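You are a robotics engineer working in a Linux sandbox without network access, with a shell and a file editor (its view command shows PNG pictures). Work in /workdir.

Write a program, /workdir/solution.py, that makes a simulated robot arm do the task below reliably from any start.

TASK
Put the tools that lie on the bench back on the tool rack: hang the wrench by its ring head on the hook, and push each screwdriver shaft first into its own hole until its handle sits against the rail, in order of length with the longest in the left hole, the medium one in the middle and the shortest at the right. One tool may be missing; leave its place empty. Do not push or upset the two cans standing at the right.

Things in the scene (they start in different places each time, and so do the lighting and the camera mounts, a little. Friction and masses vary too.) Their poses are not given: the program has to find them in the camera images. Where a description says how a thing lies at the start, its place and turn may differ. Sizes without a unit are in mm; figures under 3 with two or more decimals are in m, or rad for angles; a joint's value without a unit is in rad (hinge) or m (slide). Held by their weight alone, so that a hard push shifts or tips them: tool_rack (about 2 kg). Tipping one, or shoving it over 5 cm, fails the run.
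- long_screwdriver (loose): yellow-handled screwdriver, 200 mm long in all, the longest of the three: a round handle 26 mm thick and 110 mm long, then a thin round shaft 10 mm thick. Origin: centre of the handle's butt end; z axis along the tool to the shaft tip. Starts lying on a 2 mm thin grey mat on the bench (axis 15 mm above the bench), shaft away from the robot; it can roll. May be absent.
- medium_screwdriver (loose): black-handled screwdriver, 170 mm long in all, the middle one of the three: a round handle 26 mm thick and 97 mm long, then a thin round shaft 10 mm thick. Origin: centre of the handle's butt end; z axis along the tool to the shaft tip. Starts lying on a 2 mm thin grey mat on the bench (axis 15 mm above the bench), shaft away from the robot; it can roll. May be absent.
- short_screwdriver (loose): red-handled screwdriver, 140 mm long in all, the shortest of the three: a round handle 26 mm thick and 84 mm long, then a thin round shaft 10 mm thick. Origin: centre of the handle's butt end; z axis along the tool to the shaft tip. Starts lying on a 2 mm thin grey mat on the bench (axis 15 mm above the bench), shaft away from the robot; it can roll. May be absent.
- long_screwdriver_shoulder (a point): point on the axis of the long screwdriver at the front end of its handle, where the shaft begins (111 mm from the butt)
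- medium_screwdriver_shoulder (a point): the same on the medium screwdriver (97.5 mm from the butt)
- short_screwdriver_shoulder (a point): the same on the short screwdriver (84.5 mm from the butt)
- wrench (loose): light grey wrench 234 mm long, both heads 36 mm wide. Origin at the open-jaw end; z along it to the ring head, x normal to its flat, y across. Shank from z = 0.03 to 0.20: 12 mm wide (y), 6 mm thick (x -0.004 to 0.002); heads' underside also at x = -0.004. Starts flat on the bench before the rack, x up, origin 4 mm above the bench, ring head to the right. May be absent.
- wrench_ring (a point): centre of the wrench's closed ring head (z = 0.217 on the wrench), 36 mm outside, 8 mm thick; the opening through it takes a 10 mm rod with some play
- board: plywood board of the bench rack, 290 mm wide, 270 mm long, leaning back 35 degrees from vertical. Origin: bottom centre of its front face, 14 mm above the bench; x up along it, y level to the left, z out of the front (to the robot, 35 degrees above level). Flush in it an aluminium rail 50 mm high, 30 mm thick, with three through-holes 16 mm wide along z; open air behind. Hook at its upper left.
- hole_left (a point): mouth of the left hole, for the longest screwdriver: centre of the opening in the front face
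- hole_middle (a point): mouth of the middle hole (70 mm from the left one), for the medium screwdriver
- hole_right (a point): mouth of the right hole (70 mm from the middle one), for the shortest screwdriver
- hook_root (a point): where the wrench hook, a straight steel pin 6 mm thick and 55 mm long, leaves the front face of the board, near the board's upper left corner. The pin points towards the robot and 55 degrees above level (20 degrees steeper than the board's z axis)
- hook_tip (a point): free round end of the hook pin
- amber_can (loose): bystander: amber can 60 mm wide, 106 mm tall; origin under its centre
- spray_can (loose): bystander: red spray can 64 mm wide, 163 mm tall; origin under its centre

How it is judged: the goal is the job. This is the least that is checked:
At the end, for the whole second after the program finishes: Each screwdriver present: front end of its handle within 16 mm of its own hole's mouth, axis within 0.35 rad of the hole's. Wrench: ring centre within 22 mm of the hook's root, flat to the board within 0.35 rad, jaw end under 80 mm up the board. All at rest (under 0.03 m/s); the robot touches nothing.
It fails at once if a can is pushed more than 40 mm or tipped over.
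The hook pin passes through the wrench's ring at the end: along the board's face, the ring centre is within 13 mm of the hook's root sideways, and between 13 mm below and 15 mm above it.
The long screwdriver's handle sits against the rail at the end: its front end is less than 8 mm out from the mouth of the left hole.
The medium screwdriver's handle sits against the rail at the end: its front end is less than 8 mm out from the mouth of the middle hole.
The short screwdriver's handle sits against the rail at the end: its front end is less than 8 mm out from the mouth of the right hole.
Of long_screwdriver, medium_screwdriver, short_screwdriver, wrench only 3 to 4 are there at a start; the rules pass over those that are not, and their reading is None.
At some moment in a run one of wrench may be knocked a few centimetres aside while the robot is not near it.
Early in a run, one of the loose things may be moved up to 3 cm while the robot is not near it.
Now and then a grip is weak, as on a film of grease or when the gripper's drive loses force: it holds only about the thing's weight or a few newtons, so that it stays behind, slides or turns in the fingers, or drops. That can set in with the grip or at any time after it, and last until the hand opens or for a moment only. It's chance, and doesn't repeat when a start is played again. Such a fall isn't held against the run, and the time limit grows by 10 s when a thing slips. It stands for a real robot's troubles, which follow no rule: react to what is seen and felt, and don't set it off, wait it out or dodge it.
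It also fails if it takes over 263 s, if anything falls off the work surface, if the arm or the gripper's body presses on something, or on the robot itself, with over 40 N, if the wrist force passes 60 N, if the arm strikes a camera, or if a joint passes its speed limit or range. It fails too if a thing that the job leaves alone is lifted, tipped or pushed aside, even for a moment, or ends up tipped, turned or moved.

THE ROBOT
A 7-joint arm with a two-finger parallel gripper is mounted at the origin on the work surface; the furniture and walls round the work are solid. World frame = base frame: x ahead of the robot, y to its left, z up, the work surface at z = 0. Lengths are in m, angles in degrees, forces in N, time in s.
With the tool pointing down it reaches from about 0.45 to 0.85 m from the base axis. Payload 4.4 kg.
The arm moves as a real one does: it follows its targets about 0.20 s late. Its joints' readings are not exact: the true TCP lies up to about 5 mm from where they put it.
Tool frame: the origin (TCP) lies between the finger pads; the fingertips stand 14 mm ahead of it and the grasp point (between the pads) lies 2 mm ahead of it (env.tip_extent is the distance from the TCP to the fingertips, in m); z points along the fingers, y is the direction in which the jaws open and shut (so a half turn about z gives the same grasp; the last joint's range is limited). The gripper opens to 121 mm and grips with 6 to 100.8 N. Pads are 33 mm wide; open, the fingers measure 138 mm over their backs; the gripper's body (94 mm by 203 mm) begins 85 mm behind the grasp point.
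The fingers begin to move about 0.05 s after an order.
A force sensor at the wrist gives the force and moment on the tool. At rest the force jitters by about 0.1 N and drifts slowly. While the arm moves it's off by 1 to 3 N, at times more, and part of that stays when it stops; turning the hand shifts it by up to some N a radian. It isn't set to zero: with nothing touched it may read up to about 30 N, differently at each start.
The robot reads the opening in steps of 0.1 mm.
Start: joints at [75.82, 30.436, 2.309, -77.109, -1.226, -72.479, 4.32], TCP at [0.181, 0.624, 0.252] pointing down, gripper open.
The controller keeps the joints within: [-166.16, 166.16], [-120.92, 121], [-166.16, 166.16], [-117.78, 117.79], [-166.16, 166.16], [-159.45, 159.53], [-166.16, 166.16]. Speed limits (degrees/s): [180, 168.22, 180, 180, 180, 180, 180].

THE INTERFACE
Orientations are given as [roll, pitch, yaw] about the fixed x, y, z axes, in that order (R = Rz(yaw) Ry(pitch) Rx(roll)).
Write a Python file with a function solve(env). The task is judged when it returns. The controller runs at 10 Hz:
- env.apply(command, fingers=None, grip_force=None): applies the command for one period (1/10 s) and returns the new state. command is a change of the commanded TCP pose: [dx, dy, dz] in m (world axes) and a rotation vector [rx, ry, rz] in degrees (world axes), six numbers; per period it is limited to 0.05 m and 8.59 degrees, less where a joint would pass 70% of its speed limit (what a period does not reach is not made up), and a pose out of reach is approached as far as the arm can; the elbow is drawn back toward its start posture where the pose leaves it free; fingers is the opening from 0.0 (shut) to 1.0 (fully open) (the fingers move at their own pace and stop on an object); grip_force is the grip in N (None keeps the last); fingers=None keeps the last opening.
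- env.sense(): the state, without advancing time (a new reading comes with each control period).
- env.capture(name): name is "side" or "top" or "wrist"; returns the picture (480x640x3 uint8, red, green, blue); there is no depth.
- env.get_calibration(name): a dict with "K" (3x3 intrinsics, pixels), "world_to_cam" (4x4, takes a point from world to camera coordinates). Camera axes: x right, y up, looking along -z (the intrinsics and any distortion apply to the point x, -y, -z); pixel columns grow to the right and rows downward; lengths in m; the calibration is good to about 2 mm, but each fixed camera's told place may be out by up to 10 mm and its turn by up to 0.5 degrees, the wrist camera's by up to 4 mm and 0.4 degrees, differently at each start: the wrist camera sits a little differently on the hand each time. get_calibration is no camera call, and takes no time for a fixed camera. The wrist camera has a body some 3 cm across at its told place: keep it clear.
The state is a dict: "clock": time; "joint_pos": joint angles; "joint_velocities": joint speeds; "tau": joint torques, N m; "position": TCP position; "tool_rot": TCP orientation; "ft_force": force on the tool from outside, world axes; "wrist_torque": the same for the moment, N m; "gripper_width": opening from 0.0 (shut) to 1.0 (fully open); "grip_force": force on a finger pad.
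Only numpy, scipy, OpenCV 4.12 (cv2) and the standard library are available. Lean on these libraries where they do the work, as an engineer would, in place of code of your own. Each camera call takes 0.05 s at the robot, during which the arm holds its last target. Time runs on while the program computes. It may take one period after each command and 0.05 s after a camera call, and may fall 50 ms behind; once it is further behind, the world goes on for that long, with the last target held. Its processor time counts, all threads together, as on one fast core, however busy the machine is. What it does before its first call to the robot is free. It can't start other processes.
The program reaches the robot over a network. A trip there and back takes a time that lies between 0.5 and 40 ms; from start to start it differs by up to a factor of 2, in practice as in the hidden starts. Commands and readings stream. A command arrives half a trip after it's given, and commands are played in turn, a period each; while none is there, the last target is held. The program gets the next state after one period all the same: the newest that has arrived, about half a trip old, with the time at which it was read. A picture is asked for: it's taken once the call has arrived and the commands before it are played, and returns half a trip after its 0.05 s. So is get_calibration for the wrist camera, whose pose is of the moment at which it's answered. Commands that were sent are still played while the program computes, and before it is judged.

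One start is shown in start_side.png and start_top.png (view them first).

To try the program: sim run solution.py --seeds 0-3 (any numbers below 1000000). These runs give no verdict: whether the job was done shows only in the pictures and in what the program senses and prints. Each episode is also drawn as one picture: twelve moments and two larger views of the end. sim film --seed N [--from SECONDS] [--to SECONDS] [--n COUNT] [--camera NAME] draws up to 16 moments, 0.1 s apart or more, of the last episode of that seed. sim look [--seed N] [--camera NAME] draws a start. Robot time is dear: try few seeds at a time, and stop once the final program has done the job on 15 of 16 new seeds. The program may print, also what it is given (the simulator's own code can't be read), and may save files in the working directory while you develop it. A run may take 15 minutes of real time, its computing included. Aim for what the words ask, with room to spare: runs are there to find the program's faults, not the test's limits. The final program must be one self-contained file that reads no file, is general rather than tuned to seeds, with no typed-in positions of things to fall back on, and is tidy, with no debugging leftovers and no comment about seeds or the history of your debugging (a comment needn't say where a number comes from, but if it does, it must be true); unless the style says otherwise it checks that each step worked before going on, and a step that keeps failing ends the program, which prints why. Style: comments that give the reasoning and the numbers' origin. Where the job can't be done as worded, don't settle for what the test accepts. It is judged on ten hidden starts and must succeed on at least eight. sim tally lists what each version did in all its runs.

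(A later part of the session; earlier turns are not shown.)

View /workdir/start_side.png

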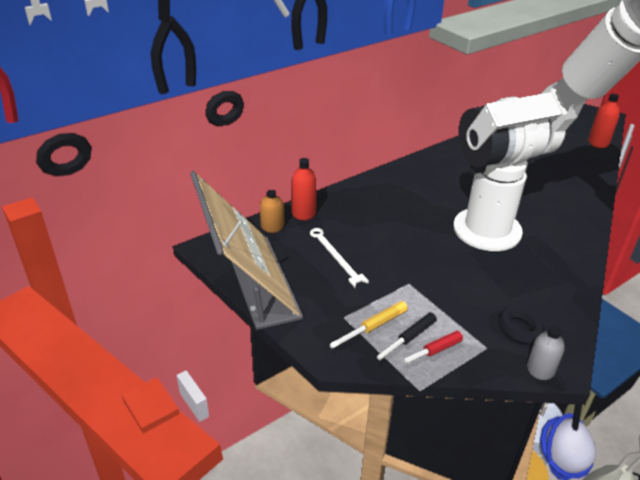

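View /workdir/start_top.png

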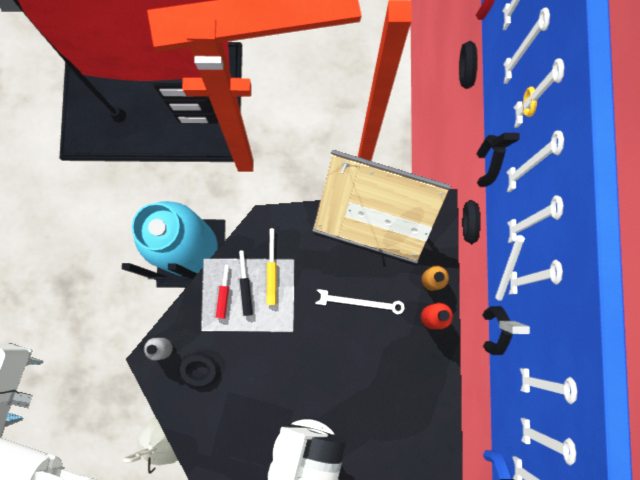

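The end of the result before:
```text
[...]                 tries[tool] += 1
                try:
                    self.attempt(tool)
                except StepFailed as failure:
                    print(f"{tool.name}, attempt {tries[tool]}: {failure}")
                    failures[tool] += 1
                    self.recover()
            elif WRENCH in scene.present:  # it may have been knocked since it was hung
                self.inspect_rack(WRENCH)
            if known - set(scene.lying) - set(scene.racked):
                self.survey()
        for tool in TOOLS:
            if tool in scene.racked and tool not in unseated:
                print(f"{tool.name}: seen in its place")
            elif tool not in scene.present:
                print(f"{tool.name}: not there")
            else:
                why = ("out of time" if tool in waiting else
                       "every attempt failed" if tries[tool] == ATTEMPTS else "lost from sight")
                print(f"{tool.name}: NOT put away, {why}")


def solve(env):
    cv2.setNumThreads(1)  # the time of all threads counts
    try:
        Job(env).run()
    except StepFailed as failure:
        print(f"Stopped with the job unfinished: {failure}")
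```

```bash
cd /workdir && cp solution.py dev/pre_tidy.py && cat dev/ed.py && awk 'length>100 {print NR": "$0}' solution.py
```

```text
class Ed:
    def __enter__(s): s.t=open('/workdir/solution.py').read();return s
    def r(s,a,b):
        assert s.t.count(a)==1,(s.t.count(a),a);s.t=s.t.replace(a,b)
    def between(s,a,b,new):
        assert s.t.count(a)==1,(s.t.count(a),a);i=s.t.index(a);j=s.t.index(b,i);s.t=s.t[:i]+new+s.t[j:]
    def __exit__(s,e,*a):
        if e is None: open('/workdir/solution.py','w').write(s.t)
276: # ---- The rack -------------------------------------------------------------------------------------
326:     within_reach = cv2.convexHull(view.project(grid((0.4, 0.9), (-0.5, 0.3), (0, 0.25)))[0].astype(np.int32))
337: # ---- The tools ------------------------------------------------------------------------------------
443:             (tool.handle / 2, fill), (tool.handle + 0.025, "bright"), (tool.handle + 0.04, "bright")]
476:     places = grid(np.arange(-0.11, 0.06, 0.006), np.arange(-0.18, 0.18, 0.004), np.arange(0, 360, 4))
509:     """How far a tool on the rack is out from its seat (0 for the wrench); None if it is not there."""
521:         return match(view, racked_outline(tool), transform(board, origins), axes @ board[:3, :3].T, 2)
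589:         return np.r_[weights * np.sum((pixels(x) - found) * normals, axis=1), 0.3 * (x - start) / spread]
750:                        for back, z in ((0, FINGERTIP), (0.009, FINGERTIP), (0, -0.083), (0.02, -0.083))]
821:                               lambda p: self.on_bench(p) & ~(fallen & self.doubted(tool, p)), fallen)
846:         found = [balls(transform(self.board, slab), 0.008), balls(transform(self.board, pin), 0.004)]
851:         found += [spine(tool, self.racked_pose(tool)) for tool in self.racked if tool is not without]
912:         return max(plans, key=lambda p: p[0] - 1e-4 * abs(p[1]) - 0.03 * np.sqrt(p[2]), default=(-1.0, 0.0, 0.0))
980:     # ---- Getting about ----------------------------------------------------------------------------
1033:         lost = [t for t in TOOLS if t in expected and t not in scene.lying and t not in scene.racked]
1043:     # ---- Calibration --------------------------------------------------------------------------------
1051:                           RAIL_VIEW, (-0.03, -0.03, 0.15, 0, -24, -15), (-0.03, 0.05, 0.17, -60, 0, 0)]:
1068:             return np.concatenate([edge_errors(v, board, e) for v, e in zip(views, edges)] + [x / spread])
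1084:     # ---- Picking up ---------------------------------------------------------------------------------
1088:         middles = {t: transform(pose, (t.length / 2, 0, 0)) * (1, 1, 0) for t, pose in scene.lying.items()}
1174:     # ---- Watching the grip --------------------------------------------------------------------------
1202:         seen, _ = climb(lambda changes: self.match_held([view], changes), (0, 0, 0), (0.002, 0, 0.0007), 6)
1284:             ends = hand[:2, 3] + np.outer(ahead * np.linspace(lever - tool.length, lever, 5), hand[:2, 0])
1289:         hands = [facing_down((x, y, low), bearing((x, y)) + yaw + (0 if sign == ahead else 180), tilt)
1296:             standing = shift(*(drag * forward[:2]), lever * np.sin(np.radians(max(droop, 0)))) @ hand
1313:                 arm.feel(pose, 0.04, 10.0)  # the tool gives way in the fingers, so this can be brisk
1322:     # ---- At the rack --------------------------------------------------------------------------------
1335:         arm.feel(shift(*(-0.004 * scene.board[:3, 0])) @ arm.target, 0.015, 3.0)  # down onto the pin
1351:             for aside in 0.004 * np.array([(0, 0), (1, 0), (-1, 0), (0, 1), (0, -1), (2, 0), (-2, 0)]):
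1371:         arm.move(hand(last + self.grasp[0, 3] + 0.035), 0.09)  # back until the pads are past the butt
1420:     # ---- Putting it together ------------------------------------------------------------------------
```

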